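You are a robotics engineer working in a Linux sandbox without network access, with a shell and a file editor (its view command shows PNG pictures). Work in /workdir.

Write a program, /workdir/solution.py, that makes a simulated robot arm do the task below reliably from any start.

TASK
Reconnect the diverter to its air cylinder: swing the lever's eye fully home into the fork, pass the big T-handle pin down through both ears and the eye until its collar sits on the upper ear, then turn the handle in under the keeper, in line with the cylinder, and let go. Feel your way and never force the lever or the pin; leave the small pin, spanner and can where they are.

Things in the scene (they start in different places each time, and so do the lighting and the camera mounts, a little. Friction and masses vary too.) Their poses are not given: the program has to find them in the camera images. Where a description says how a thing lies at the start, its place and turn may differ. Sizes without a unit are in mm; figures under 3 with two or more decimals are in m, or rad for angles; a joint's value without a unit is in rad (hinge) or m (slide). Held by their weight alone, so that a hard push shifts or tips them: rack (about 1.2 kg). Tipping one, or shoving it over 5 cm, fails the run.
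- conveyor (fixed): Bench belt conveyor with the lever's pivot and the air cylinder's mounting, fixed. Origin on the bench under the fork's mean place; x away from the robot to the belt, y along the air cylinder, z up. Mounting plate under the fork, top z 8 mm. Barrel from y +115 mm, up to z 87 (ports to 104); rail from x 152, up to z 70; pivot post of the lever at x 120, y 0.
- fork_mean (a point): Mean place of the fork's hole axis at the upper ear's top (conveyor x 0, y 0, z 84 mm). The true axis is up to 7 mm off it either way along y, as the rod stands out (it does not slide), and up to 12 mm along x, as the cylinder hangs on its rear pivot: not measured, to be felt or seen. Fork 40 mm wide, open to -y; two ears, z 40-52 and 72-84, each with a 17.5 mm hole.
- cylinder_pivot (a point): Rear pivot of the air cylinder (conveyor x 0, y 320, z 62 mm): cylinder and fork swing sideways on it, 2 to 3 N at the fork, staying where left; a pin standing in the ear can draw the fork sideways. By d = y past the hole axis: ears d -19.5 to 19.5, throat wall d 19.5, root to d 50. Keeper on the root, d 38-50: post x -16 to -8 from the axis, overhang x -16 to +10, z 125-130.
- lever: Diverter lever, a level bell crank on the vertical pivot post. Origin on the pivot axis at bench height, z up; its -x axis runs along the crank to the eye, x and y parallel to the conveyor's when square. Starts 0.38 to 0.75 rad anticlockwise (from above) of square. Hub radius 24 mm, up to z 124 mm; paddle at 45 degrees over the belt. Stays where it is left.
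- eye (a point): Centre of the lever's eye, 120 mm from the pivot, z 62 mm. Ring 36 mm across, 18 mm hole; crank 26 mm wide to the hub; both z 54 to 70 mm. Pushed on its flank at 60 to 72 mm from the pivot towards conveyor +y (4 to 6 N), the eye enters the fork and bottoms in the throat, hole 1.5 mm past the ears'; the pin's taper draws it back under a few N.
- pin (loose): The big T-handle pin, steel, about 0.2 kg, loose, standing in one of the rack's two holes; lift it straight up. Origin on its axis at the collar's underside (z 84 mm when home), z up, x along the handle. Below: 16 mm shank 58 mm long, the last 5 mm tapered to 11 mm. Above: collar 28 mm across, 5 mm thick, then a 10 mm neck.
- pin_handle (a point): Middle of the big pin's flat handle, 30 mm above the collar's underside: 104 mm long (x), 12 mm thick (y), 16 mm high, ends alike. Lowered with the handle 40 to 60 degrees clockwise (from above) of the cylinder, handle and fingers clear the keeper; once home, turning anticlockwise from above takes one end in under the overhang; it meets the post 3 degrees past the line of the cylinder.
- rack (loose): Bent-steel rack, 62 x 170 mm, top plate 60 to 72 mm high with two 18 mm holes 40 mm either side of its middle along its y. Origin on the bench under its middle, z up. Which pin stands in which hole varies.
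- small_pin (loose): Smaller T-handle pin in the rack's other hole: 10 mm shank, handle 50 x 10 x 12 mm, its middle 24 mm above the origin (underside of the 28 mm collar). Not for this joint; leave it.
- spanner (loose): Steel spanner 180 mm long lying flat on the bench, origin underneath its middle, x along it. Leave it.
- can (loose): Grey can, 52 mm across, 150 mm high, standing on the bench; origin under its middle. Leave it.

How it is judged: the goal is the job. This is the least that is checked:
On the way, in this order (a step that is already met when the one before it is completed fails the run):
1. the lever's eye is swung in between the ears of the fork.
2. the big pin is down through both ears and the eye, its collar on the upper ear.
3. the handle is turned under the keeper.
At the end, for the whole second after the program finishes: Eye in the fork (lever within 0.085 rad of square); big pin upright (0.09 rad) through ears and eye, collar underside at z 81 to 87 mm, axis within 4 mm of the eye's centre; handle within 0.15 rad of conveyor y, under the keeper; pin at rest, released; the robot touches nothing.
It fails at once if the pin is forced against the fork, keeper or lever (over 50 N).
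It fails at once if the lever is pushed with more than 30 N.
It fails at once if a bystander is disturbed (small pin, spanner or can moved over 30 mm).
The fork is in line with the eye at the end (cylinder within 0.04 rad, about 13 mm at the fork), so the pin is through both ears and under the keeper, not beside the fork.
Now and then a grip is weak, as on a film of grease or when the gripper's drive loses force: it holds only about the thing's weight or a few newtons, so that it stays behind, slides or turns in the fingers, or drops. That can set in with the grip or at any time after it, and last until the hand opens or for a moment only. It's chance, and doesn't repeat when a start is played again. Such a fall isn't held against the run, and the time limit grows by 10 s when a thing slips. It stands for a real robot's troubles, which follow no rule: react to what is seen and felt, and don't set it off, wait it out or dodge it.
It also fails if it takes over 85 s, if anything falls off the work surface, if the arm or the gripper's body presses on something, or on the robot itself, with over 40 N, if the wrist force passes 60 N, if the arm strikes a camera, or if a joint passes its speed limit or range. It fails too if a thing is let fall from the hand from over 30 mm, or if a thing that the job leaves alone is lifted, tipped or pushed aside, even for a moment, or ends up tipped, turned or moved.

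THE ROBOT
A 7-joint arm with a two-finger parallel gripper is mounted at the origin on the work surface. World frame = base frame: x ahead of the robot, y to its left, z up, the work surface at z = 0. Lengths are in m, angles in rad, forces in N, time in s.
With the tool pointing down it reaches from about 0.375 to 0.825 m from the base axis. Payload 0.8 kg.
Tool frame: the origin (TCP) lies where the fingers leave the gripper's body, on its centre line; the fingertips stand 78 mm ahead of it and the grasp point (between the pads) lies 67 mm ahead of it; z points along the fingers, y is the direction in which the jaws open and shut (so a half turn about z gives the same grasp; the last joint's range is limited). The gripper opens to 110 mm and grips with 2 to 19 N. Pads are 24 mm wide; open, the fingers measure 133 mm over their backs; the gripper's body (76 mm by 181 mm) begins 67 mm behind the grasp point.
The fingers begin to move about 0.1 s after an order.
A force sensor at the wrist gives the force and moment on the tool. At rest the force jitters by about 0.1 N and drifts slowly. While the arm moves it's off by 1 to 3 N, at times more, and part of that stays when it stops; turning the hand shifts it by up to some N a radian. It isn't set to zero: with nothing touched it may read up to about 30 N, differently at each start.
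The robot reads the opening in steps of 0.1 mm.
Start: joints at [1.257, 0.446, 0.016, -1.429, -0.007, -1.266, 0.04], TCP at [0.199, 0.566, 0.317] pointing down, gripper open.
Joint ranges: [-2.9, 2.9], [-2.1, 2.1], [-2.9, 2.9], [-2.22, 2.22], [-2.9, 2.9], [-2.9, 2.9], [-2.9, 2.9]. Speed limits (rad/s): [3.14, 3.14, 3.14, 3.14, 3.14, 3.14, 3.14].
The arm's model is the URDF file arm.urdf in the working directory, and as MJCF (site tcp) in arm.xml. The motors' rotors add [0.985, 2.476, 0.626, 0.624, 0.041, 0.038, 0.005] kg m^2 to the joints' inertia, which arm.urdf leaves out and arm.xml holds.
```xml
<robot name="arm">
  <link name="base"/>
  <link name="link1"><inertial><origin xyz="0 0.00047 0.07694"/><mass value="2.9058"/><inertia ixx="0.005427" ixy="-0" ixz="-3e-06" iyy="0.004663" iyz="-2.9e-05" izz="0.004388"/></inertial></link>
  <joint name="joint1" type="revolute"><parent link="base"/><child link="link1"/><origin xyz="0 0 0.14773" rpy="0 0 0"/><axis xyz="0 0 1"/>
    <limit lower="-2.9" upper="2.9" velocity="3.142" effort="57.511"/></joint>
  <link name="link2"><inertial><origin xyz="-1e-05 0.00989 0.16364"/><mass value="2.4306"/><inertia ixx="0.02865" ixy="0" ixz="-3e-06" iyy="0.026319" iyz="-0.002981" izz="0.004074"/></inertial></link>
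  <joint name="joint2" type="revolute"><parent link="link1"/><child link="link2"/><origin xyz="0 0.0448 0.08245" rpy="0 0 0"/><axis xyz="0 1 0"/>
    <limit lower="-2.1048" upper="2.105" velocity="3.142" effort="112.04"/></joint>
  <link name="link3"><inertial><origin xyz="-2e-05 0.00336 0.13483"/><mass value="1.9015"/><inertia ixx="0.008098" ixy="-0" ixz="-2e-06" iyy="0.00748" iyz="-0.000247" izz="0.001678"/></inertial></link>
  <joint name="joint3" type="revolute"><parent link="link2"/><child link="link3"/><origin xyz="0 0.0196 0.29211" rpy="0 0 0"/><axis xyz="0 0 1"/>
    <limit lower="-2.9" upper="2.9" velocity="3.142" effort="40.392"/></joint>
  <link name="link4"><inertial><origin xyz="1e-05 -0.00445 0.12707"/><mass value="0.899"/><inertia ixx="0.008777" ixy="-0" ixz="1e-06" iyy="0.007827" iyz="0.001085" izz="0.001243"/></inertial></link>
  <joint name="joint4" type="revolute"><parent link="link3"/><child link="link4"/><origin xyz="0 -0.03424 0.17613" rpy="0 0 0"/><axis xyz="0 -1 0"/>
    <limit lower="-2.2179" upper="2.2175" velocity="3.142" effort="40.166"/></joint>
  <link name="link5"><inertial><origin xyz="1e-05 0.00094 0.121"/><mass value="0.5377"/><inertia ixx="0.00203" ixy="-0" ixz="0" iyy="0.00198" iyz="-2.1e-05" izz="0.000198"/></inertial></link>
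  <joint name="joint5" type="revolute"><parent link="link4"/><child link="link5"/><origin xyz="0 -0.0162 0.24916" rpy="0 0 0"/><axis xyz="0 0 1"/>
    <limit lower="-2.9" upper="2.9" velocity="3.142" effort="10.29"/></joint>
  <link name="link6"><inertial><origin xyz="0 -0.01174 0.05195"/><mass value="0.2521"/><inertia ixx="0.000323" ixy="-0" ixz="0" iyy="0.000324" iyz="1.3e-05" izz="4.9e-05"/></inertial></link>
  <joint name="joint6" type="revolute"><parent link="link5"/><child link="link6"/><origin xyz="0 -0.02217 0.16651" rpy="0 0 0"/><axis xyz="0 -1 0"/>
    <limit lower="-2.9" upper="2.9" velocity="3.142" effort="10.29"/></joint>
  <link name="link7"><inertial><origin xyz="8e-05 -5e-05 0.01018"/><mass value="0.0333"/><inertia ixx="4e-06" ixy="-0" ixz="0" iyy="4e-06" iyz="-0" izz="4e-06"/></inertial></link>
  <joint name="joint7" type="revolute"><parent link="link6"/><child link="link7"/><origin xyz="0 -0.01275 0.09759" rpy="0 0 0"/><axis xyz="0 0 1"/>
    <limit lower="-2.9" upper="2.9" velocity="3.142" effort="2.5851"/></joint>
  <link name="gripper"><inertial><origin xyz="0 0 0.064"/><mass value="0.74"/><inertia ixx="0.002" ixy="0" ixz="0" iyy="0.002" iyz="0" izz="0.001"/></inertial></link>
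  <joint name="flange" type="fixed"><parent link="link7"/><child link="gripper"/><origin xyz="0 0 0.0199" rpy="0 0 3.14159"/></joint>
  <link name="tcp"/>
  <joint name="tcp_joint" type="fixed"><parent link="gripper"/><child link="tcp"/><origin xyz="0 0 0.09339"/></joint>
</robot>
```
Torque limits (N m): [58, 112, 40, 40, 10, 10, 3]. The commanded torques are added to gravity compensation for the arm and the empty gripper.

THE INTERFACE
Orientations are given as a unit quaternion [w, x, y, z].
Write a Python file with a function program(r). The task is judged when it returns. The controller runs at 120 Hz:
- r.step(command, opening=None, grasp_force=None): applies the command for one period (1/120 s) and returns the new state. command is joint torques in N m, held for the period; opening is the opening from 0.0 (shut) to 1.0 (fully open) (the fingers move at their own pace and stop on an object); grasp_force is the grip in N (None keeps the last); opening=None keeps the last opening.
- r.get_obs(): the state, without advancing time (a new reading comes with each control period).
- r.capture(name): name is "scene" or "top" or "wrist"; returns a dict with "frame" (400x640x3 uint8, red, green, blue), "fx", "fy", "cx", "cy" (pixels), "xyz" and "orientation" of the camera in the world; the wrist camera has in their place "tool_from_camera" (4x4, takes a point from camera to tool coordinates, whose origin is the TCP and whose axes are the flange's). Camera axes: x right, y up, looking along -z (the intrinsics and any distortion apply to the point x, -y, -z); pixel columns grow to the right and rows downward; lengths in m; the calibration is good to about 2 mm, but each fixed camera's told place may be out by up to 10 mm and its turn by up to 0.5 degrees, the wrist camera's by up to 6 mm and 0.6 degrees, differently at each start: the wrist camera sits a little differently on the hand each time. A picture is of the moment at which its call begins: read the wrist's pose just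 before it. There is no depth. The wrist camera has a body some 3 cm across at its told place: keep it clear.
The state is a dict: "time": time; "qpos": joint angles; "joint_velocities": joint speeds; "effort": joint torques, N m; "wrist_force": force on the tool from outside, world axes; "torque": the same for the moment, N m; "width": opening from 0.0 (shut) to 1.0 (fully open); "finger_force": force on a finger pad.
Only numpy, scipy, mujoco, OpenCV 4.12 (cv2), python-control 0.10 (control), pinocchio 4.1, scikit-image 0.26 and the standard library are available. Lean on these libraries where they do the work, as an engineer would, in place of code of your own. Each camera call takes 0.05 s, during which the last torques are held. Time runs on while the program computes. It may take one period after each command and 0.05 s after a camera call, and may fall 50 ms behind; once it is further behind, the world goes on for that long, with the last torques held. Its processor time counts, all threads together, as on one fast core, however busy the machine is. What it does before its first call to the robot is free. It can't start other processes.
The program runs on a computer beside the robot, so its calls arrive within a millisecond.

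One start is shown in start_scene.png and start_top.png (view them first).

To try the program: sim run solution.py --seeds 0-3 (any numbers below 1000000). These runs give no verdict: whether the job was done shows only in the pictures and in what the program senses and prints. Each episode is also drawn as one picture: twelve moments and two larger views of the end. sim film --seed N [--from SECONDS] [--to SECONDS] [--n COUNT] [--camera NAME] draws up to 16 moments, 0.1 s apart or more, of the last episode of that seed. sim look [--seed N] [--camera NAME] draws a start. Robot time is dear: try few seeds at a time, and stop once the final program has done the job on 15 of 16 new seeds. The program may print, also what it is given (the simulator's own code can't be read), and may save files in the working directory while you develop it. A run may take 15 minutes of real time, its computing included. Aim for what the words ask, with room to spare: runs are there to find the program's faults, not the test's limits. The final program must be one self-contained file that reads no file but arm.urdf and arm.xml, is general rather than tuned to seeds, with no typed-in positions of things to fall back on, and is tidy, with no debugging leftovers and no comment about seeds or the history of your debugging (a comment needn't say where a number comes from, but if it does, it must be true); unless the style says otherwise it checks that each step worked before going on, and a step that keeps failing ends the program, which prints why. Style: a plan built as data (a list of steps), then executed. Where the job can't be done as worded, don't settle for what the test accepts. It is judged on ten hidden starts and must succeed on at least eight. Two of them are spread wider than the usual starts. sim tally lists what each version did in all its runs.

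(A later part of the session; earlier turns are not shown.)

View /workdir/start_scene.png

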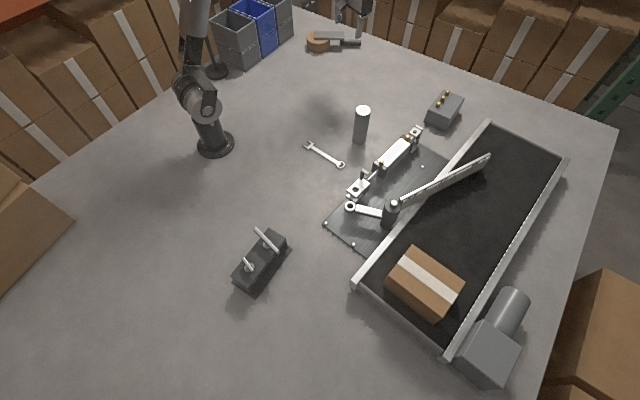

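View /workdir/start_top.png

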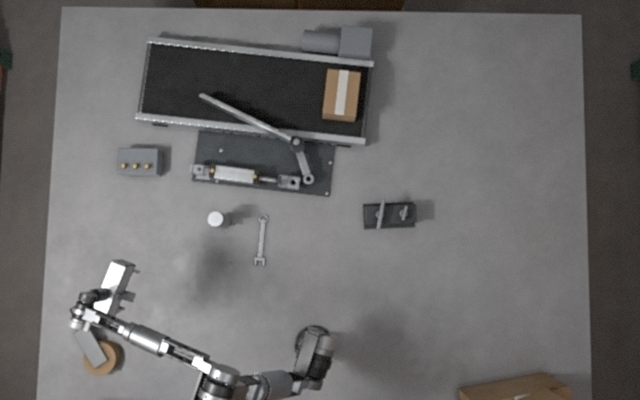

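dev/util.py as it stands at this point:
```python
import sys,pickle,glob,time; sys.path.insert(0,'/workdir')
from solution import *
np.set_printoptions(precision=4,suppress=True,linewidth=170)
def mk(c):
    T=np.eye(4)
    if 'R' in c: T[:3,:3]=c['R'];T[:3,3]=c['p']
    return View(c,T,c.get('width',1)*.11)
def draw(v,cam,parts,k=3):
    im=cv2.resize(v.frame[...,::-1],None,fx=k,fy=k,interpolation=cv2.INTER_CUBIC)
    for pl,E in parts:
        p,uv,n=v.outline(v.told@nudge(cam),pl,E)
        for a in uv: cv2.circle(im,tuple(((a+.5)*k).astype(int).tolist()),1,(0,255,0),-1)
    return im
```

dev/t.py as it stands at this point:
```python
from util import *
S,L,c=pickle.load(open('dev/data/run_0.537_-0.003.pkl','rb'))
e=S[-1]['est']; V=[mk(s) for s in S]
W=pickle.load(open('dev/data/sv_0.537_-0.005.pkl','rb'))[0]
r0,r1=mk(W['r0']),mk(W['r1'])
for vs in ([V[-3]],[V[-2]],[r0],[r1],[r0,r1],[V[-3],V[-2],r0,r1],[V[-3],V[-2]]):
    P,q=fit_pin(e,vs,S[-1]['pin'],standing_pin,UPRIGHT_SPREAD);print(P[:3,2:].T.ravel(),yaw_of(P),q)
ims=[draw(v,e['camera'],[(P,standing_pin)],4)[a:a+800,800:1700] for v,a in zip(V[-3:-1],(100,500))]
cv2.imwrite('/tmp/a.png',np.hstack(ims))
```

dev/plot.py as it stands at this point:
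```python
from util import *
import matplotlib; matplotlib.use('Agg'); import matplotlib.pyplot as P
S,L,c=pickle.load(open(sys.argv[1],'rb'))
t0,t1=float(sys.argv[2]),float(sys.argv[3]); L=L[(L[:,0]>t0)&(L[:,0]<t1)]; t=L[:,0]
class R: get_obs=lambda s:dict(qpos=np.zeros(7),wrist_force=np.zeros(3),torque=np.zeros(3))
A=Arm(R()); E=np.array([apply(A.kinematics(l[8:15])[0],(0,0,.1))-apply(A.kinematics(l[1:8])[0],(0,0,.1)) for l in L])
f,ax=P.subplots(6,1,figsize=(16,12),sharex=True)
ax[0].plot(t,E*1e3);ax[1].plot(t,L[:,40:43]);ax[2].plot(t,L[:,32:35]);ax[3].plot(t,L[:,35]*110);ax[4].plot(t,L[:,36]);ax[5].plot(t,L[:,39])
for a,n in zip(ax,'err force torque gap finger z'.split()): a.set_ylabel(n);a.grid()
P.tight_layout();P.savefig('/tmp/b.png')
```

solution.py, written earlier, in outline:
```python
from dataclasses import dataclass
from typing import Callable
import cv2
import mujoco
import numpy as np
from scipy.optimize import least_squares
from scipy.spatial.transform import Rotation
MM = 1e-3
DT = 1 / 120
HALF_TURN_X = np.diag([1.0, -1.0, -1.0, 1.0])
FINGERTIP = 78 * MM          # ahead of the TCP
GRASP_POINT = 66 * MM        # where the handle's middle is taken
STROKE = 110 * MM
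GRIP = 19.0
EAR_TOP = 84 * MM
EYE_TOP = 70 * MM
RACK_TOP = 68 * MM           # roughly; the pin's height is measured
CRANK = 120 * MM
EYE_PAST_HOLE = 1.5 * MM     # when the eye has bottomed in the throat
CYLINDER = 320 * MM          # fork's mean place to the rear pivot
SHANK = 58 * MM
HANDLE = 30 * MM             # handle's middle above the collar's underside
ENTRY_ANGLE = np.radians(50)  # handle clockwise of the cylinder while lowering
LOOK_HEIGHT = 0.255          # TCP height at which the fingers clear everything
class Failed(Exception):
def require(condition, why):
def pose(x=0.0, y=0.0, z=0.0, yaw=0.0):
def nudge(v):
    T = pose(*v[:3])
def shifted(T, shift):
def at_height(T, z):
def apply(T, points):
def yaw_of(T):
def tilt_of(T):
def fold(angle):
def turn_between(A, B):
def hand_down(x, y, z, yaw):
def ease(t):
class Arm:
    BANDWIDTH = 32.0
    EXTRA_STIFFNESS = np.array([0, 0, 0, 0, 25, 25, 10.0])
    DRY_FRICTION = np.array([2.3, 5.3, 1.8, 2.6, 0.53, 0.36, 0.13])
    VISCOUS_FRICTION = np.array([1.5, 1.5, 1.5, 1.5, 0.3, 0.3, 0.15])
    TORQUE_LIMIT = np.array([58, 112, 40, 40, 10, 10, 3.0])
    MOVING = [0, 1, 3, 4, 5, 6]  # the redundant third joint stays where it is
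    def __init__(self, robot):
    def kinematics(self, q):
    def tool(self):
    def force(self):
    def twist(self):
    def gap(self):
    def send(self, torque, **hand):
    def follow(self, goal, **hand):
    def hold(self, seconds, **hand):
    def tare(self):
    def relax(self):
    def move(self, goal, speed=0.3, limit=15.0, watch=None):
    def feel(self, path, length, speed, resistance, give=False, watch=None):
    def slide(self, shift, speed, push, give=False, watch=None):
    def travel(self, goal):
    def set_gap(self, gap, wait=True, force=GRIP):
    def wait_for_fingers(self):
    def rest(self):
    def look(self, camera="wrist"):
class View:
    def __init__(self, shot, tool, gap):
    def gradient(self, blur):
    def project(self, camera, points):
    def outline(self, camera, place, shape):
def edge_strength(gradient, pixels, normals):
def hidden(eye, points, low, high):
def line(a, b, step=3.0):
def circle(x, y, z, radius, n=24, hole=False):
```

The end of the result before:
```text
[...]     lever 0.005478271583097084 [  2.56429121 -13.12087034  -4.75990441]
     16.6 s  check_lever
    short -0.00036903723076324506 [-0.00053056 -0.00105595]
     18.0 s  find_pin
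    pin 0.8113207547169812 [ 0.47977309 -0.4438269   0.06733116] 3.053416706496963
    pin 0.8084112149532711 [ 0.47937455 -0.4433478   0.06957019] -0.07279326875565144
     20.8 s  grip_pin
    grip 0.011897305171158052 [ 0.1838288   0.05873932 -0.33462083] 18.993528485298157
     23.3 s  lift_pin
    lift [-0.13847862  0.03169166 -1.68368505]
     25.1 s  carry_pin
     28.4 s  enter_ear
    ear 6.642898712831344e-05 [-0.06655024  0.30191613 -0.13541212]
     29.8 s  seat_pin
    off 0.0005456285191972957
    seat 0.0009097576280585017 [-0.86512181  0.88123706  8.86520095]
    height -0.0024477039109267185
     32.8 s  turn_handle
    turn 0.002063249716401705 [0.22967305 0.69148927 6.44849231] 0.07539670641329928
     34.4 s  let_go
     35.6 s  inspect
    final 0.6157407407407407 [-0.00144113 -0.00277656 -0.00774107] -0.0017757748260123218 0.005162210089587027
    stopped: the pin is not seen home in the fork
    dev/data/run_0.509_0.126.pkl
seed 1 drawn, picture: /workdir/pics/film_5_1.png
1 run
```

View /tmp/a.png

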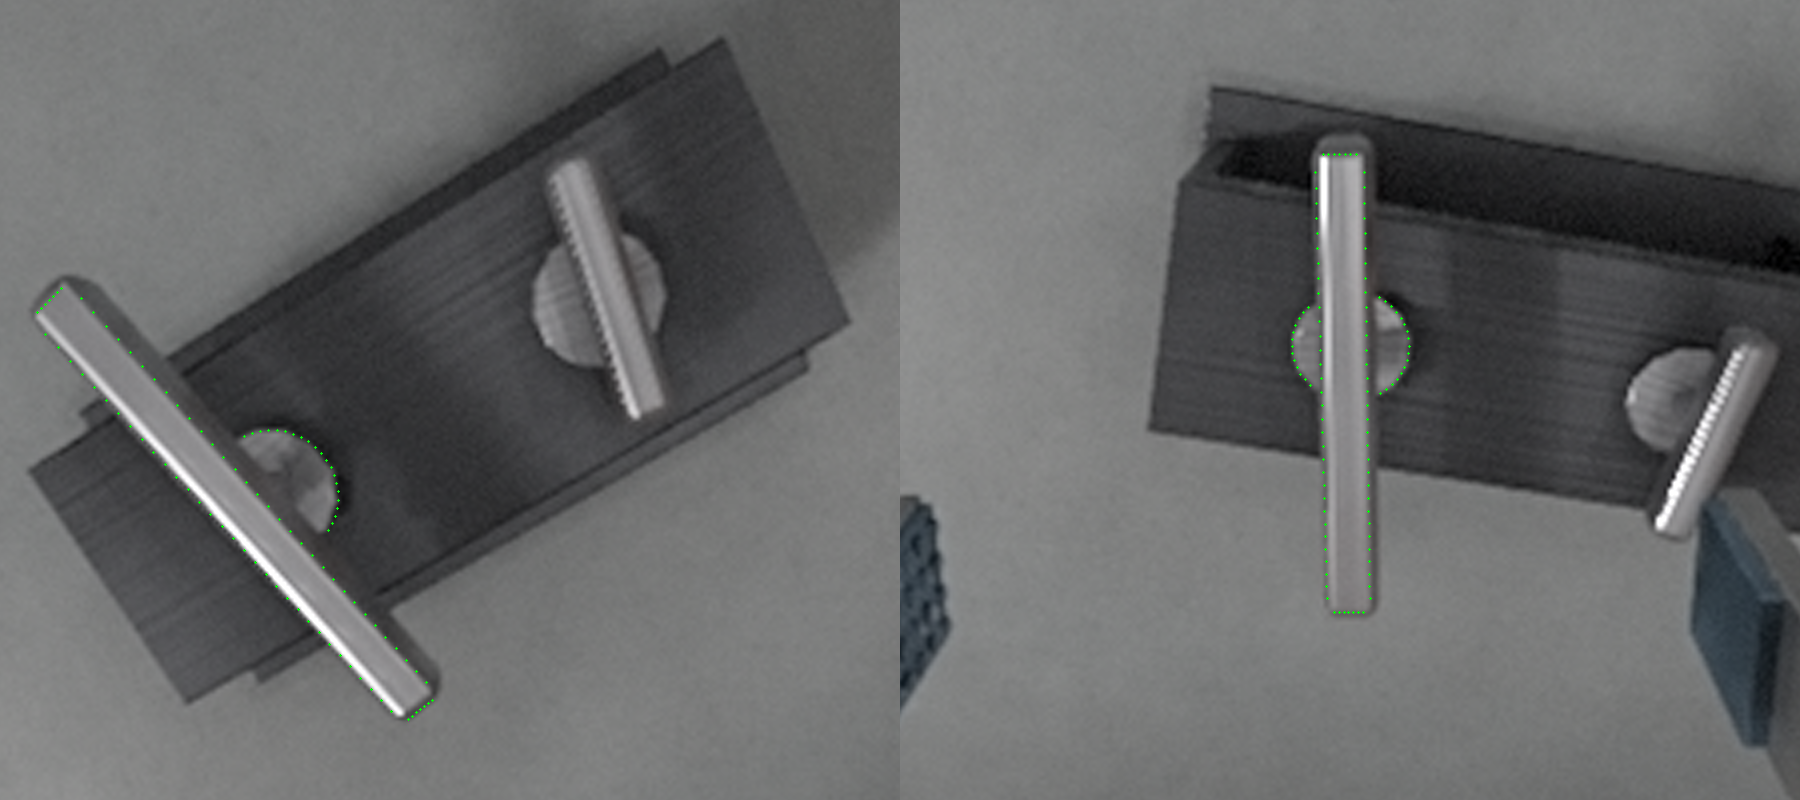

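```bash
cd /workdir; cat > dev/t.py <<'E'
from util import *
S,L,c=pickle.load(open('dev/data/run_0.509_0.126.pkl','rb'))
e=S[-1]['est']; V=[mk(s) for s in S]
for i,s in enumerate(S): print(i,s['name'],s['t'])
up=lambda im,u,v,w,k:cv2.resize(im[v:v+w,u:u+w,::-1],None,fx=k,fy=k,interpolation=cv2.INTER_CUBIC)
ims=[up(S[i]['frame'],235,150,150,4) for i in(8,10,12,14,16)]+[up(S[19]['frame'],235,70,150,4)]
for i in (11,13,15):
    u,v=V[i].project(V[i].told,S[i]['p']-[0,0,.09]).astype(int); ims.append(up(S[i]['frame'],u-50,v-50,100,6))
cv2.imwrite('/tmp/a.png',np.vstack([np.hstack(ims[i:i+3]) for i in(0,3,6)]))
E
python dev/t.py;python dev/plot.py dev/data/run_0.509_0.126.pkl 20 40
```

View /tmp/a.png

View /workdir/pics/film_5_1.png

View /tmp/b.png

```text
0 top 0.1333
1 scene 0.3083
2 wrist 3.125
3 wrist 4.5583
4 wrist 5.9917
5 wrist 17.975
6 wrist 19.775
7 wrist 20.8417
8 wrist 23.1667
9 scene 23.3417
10 wrist 24.3
11 scene 24.475
12 wrist 27.8333
13 scene 28.0083
14 wrist 29.6333
15 scene 29.8083
16 wrist 32.575
17 scene 32.75
18 wrist 35.7167
19 wrist 36.3583
```

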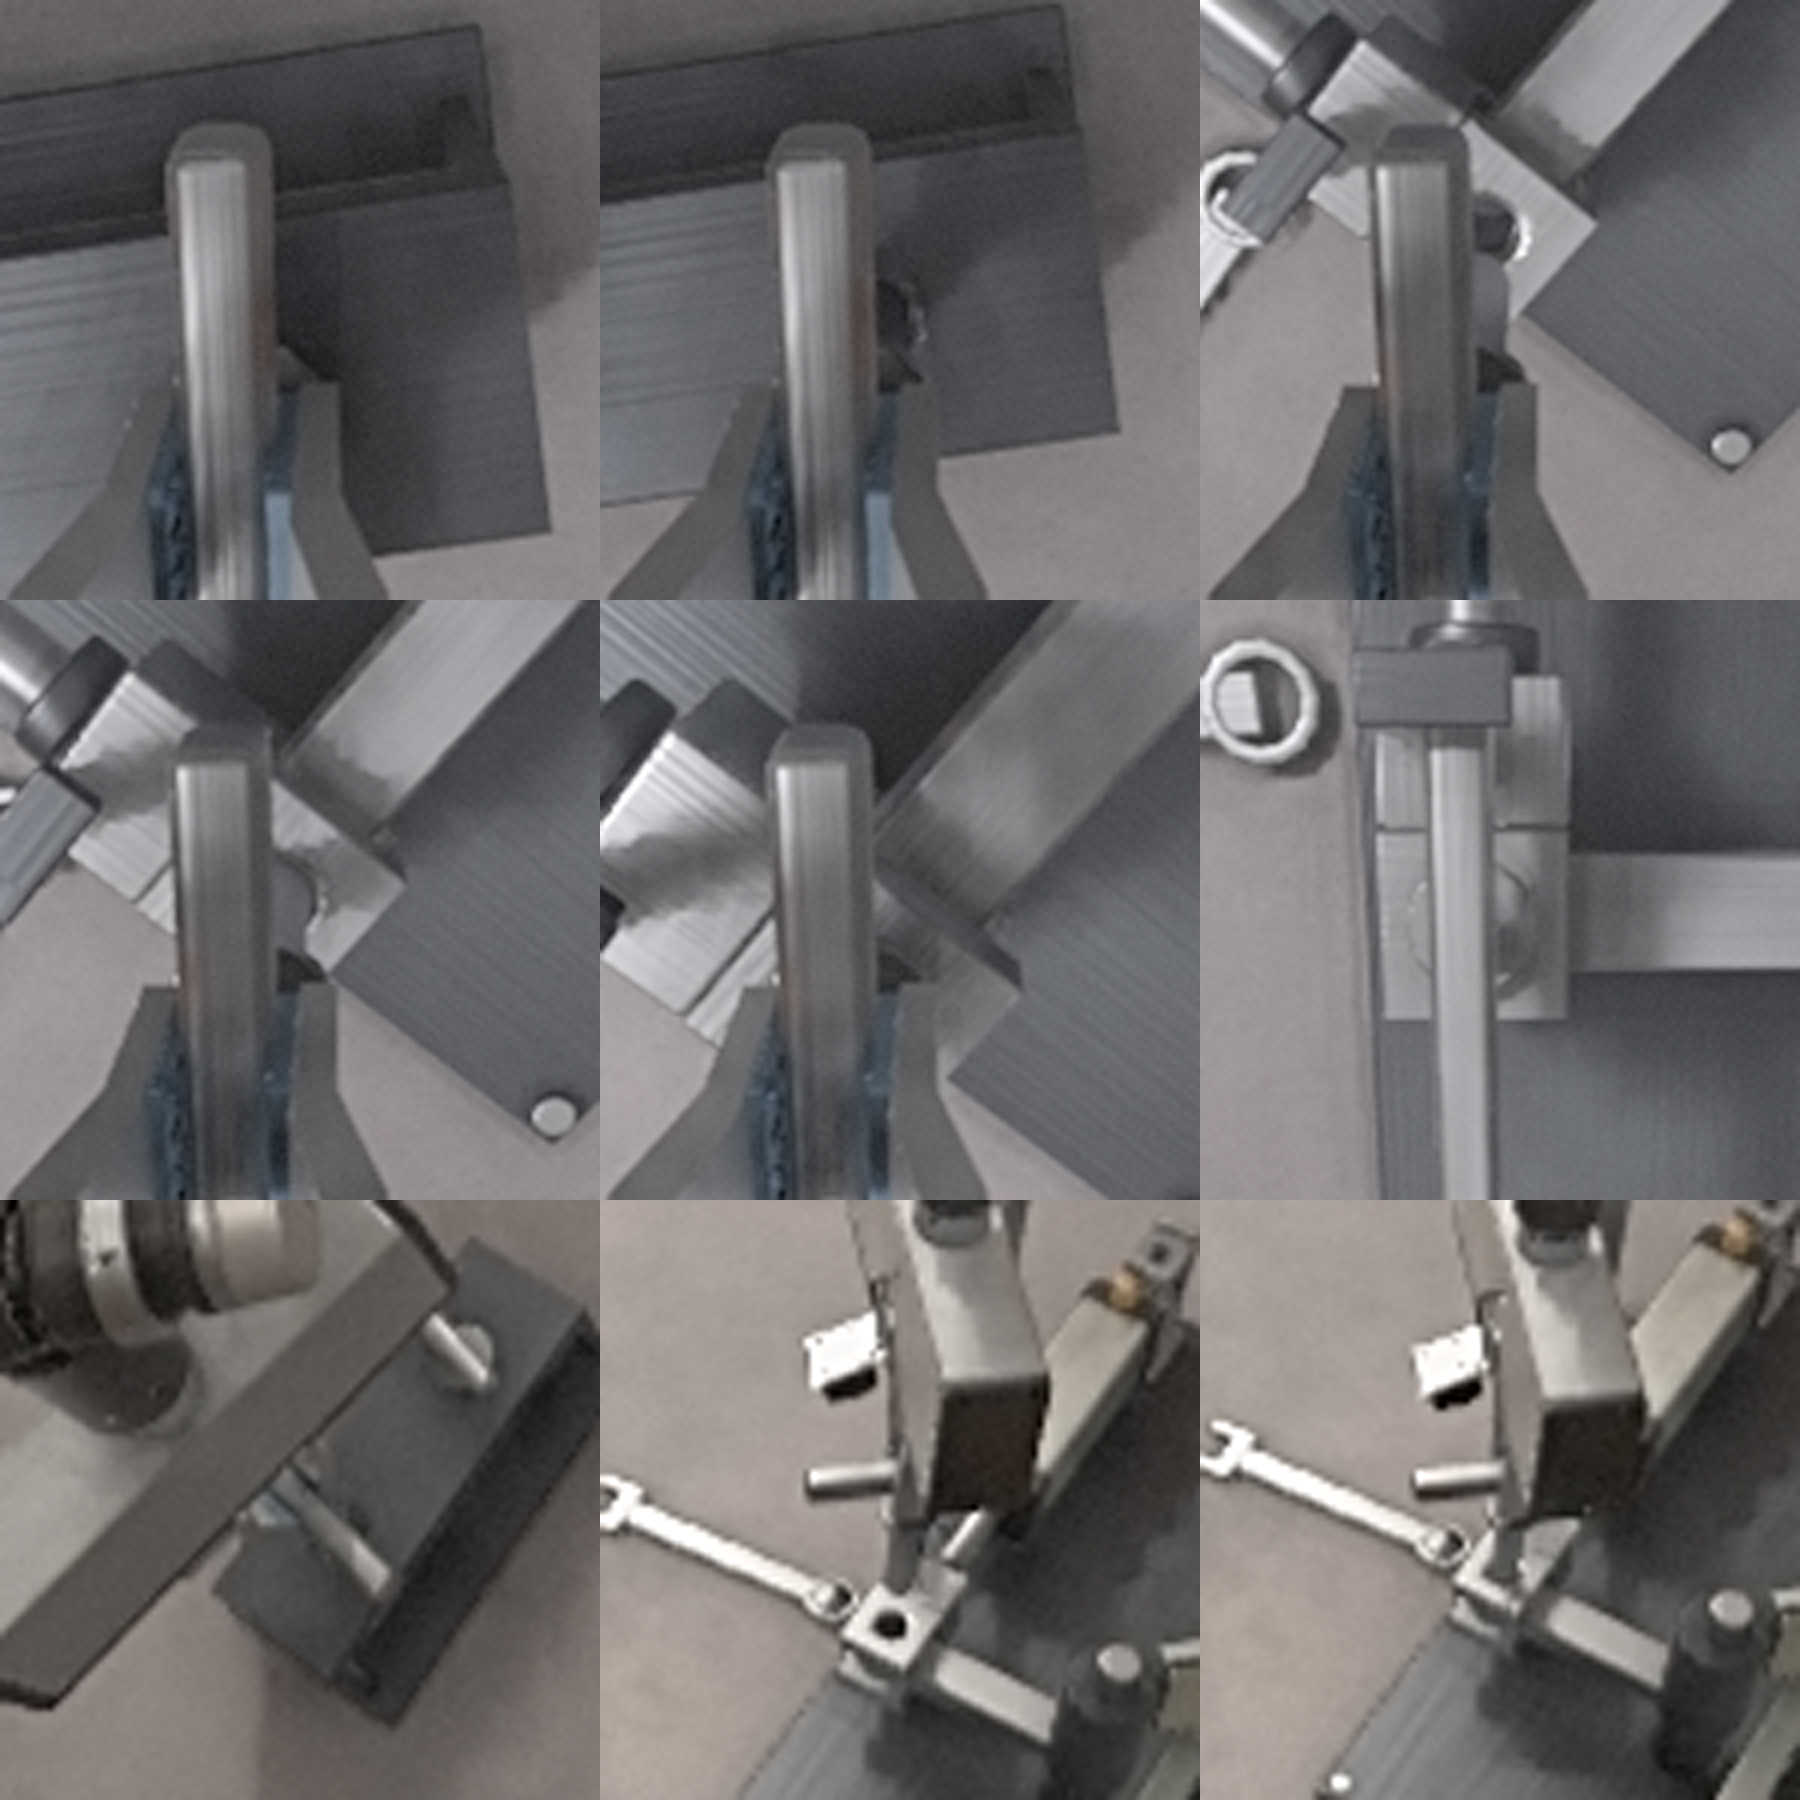

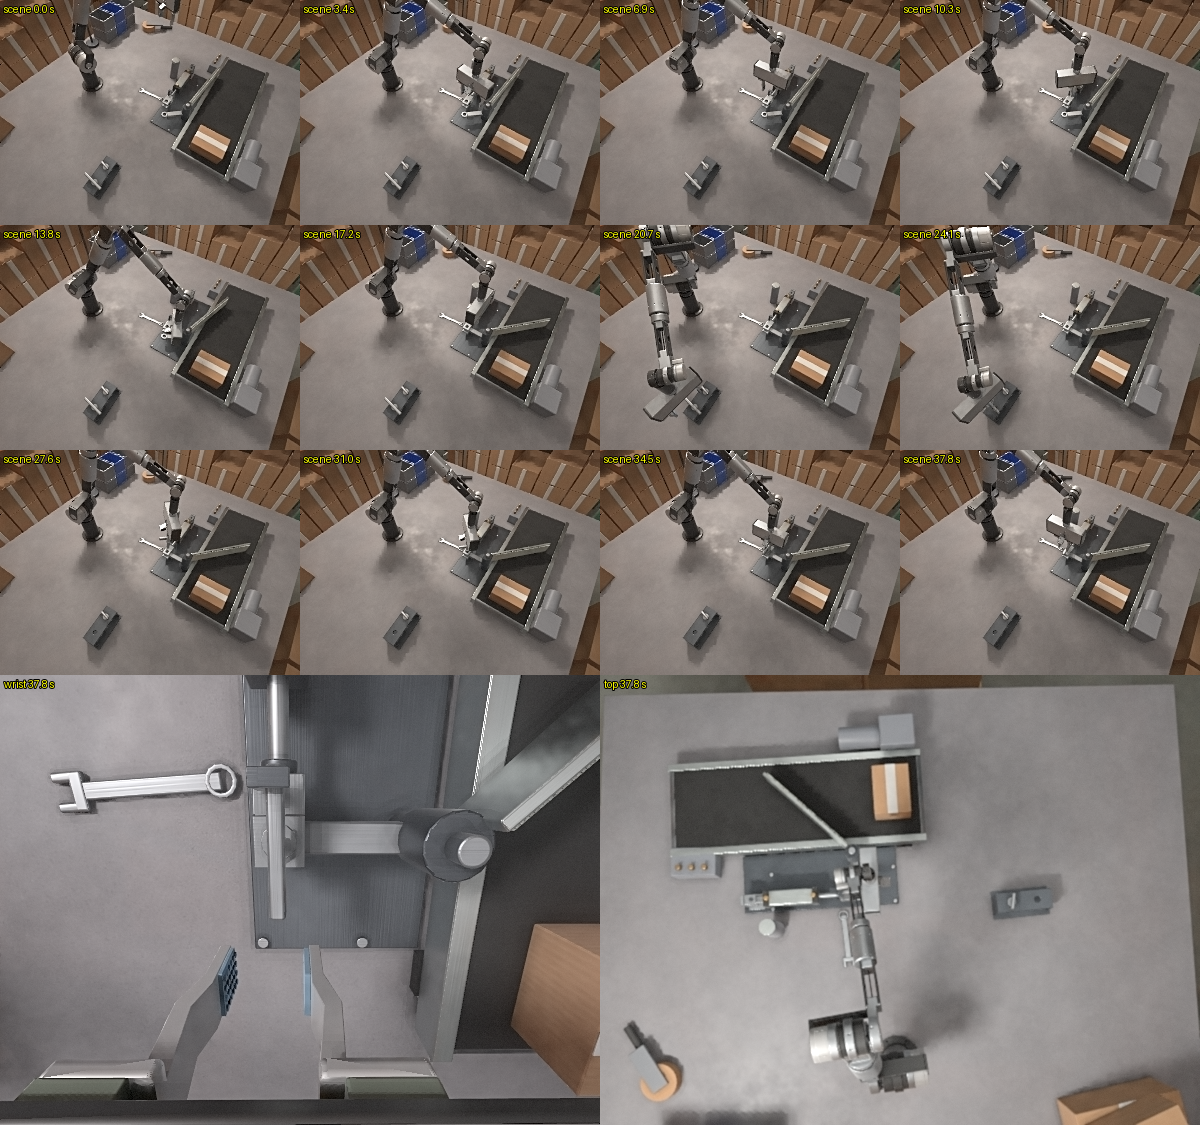

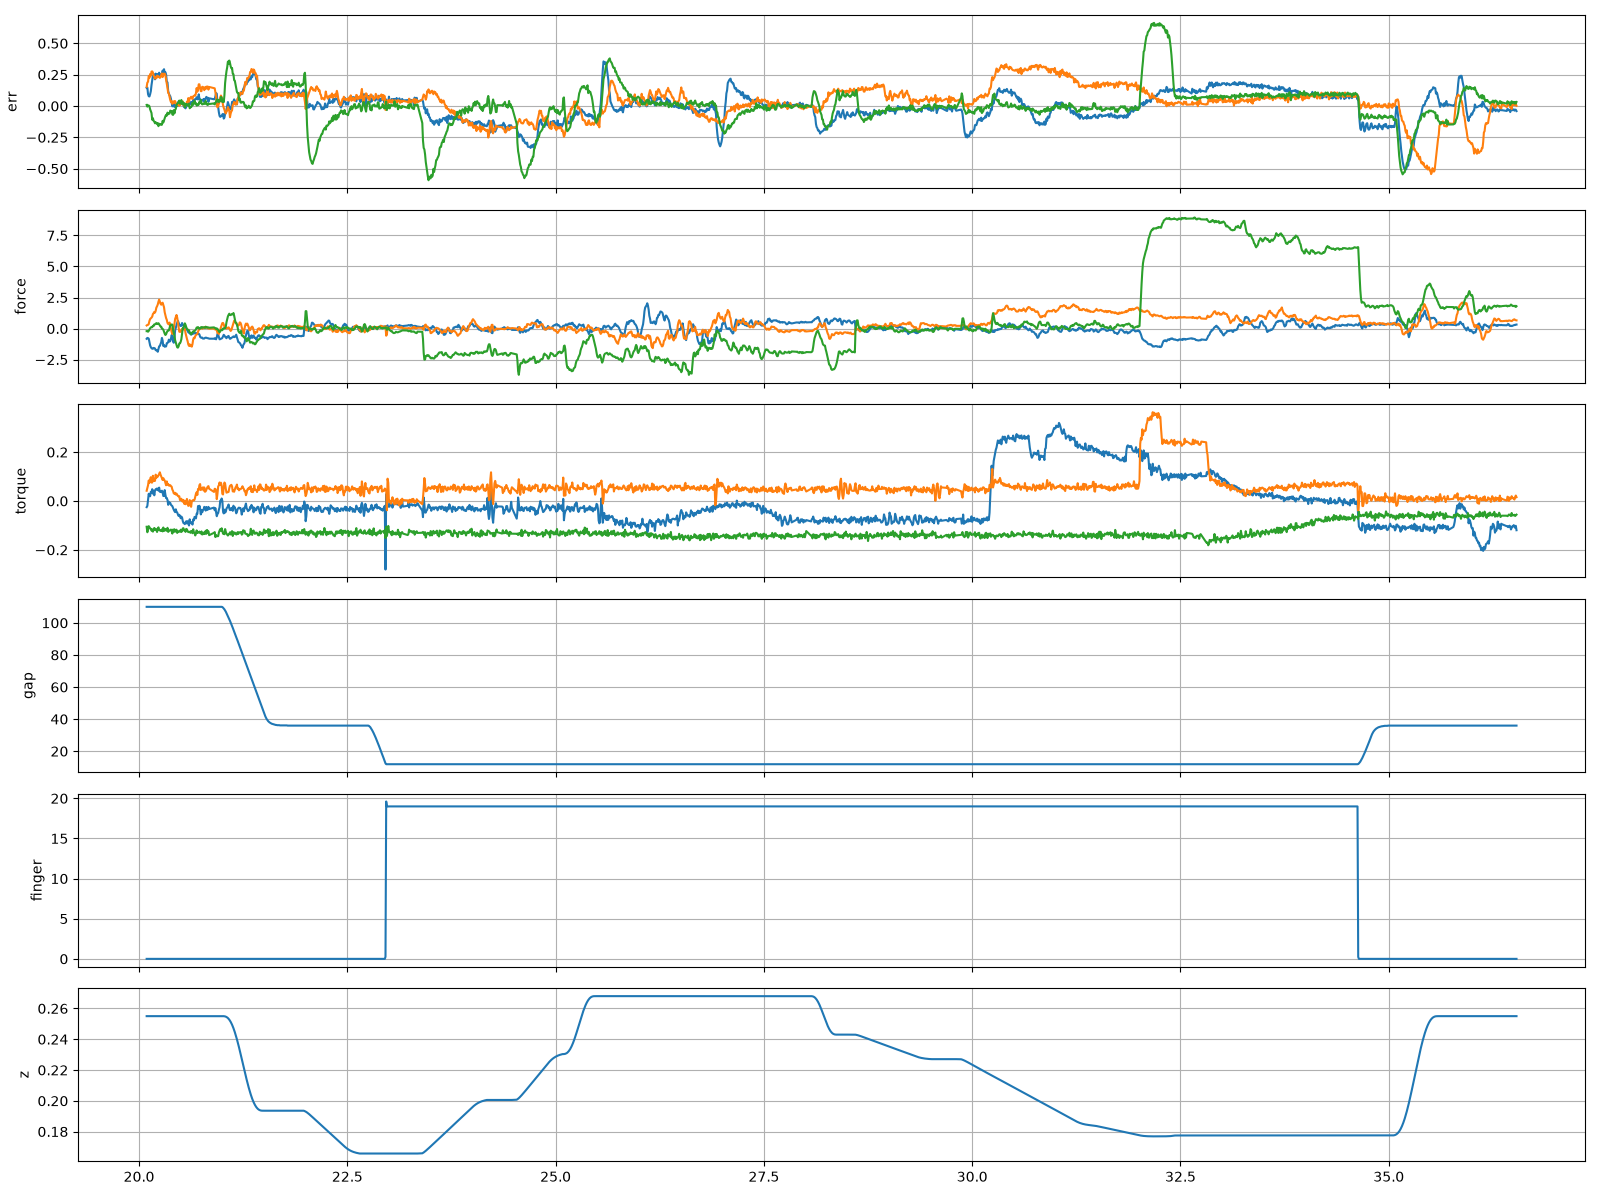

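```bash
cd /workdir; cat > dev/t.py <<'E'
from util import *
import solution as s
sets=[]
for f,idx in(('run_0.537_-0.003',(-3,-2)),('run_0.509_0.126',(6,7))):
    S,L,c=pickle.load(open(f'dev/data/{f}.pkl','rb')); sets.append((S[-1]['est'],[mk(S[i]) for i in idx],S[idx[1]+1]['pin']))
for x,y,z,r in[(50.7,4.7,37.5,13.7),(49.6,4.4,37.7,13.5),(49.3,4.2,37.7,13.3),(49.6,4.2,37.7,13.7)]:
    s.HANDLE_TOP=rectangle(x,y,z); s.COLLAR=circle(0,0,5,r,48); print(x,y,z,r)
    for e,vs,P0 in sets:
        for v in([vs[0]],[vs[1]],vs):
            P,q=fit_pin(e,v,at_height(P0,.072),standing_pin,UPRIGHT_SPREAD);print('  ',P[:3,3],P[:2,2],round(yaw_of(P),3),round(q,2))
E
python dev/t.py
```

```text
50.7 4.7 37.5 13.7
   [ 0.465  -0.3587  0.066 ] [-0.0022  0.0091] 0.343 1.0
   [ 0.4637 -0.3603  0.0668] [-0.0073  0.0111] 0.348 0.96
   [ 0.4647 -0.36    0.0696] [-0.0114  0.0102] 0.343 0.95
   [ 0.4797 -0.4439  0.067 ] [0.0032 0.0061] -0.084 0.85
   [ 0.4785 -0.4431  0.068 ] [0.0021 0.0135] -0.075 0.92
   [ 0.4794 -0.4434  0.0697] [0.0003 0.0151] -0.072 0.83
49.6 4.4 37.7 13.5
   [ 0.4652 -0.3598  0.071 ] [-0.0003  0.0029] 0.343 1.0
   [ 0.4652 -0.36    0.071 ] [-0.0038  0.0119] 0.349 1.0
   [ 0.4652 -0.3599  0.0709] [-0.0007  0.01  ] 0.346 1.0
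   [ 0.4798 -0.4434  0.0718] [0.0034 0.0082] -0.082 0.92
   [ 0.4801 -0.4436  0.0724] [0.0038 0.0117] -0.078 0.95
   [ 0.4798 -0.4434  0.0718] [0.0066 0.0101] -0.079 0.97
49.3 4.2 37.7 13.3
   [ 0.4653 -0.3602  0.0725] [-0.0013  0.0033] 0.342 1.0
   [ 0.4658 -0.3598  0.0728] [-0.0042  0.0104] 0.349 0.98
   [ 0.4653 -0.36    0.0715] [0.0018 0.0105] 0.346 0.97
   [ 0.4798 -0.4431  0.0735] [0.0042 0.0091] -0.08 1.0
   [ 0.4806 -0.4437  0.0739] [0.004  0.0111] -0.078 0.97
   [ 0.4798 -0.4434  0.0722] [0.0096 0.0095] -0.08 0.98
49.6 4.2 37.7 13.7
   [ 0.4651 -0.3597  0.0712] [ 0.0013 -0.0008] 0.342 1.0
   [ 0.4651 -0.36    0.0708] [-0.0035  0.0104] 0.35 0.97
   [ 0.4652 -0.3598  0.071 ] [-0.0003  0.0068] 0.346 1.0
   [ 0.4799 -0.4434  0.0717] [0.0034 0.011 ] -0.08 0.99
   [ 0.48   -0.4435  0.0722] [0.004 0.01 ] -0.078 0.95
   [ 0.4798 -0.4434  0.0717] [0.0069 0.0104] -0.079 0.98
```

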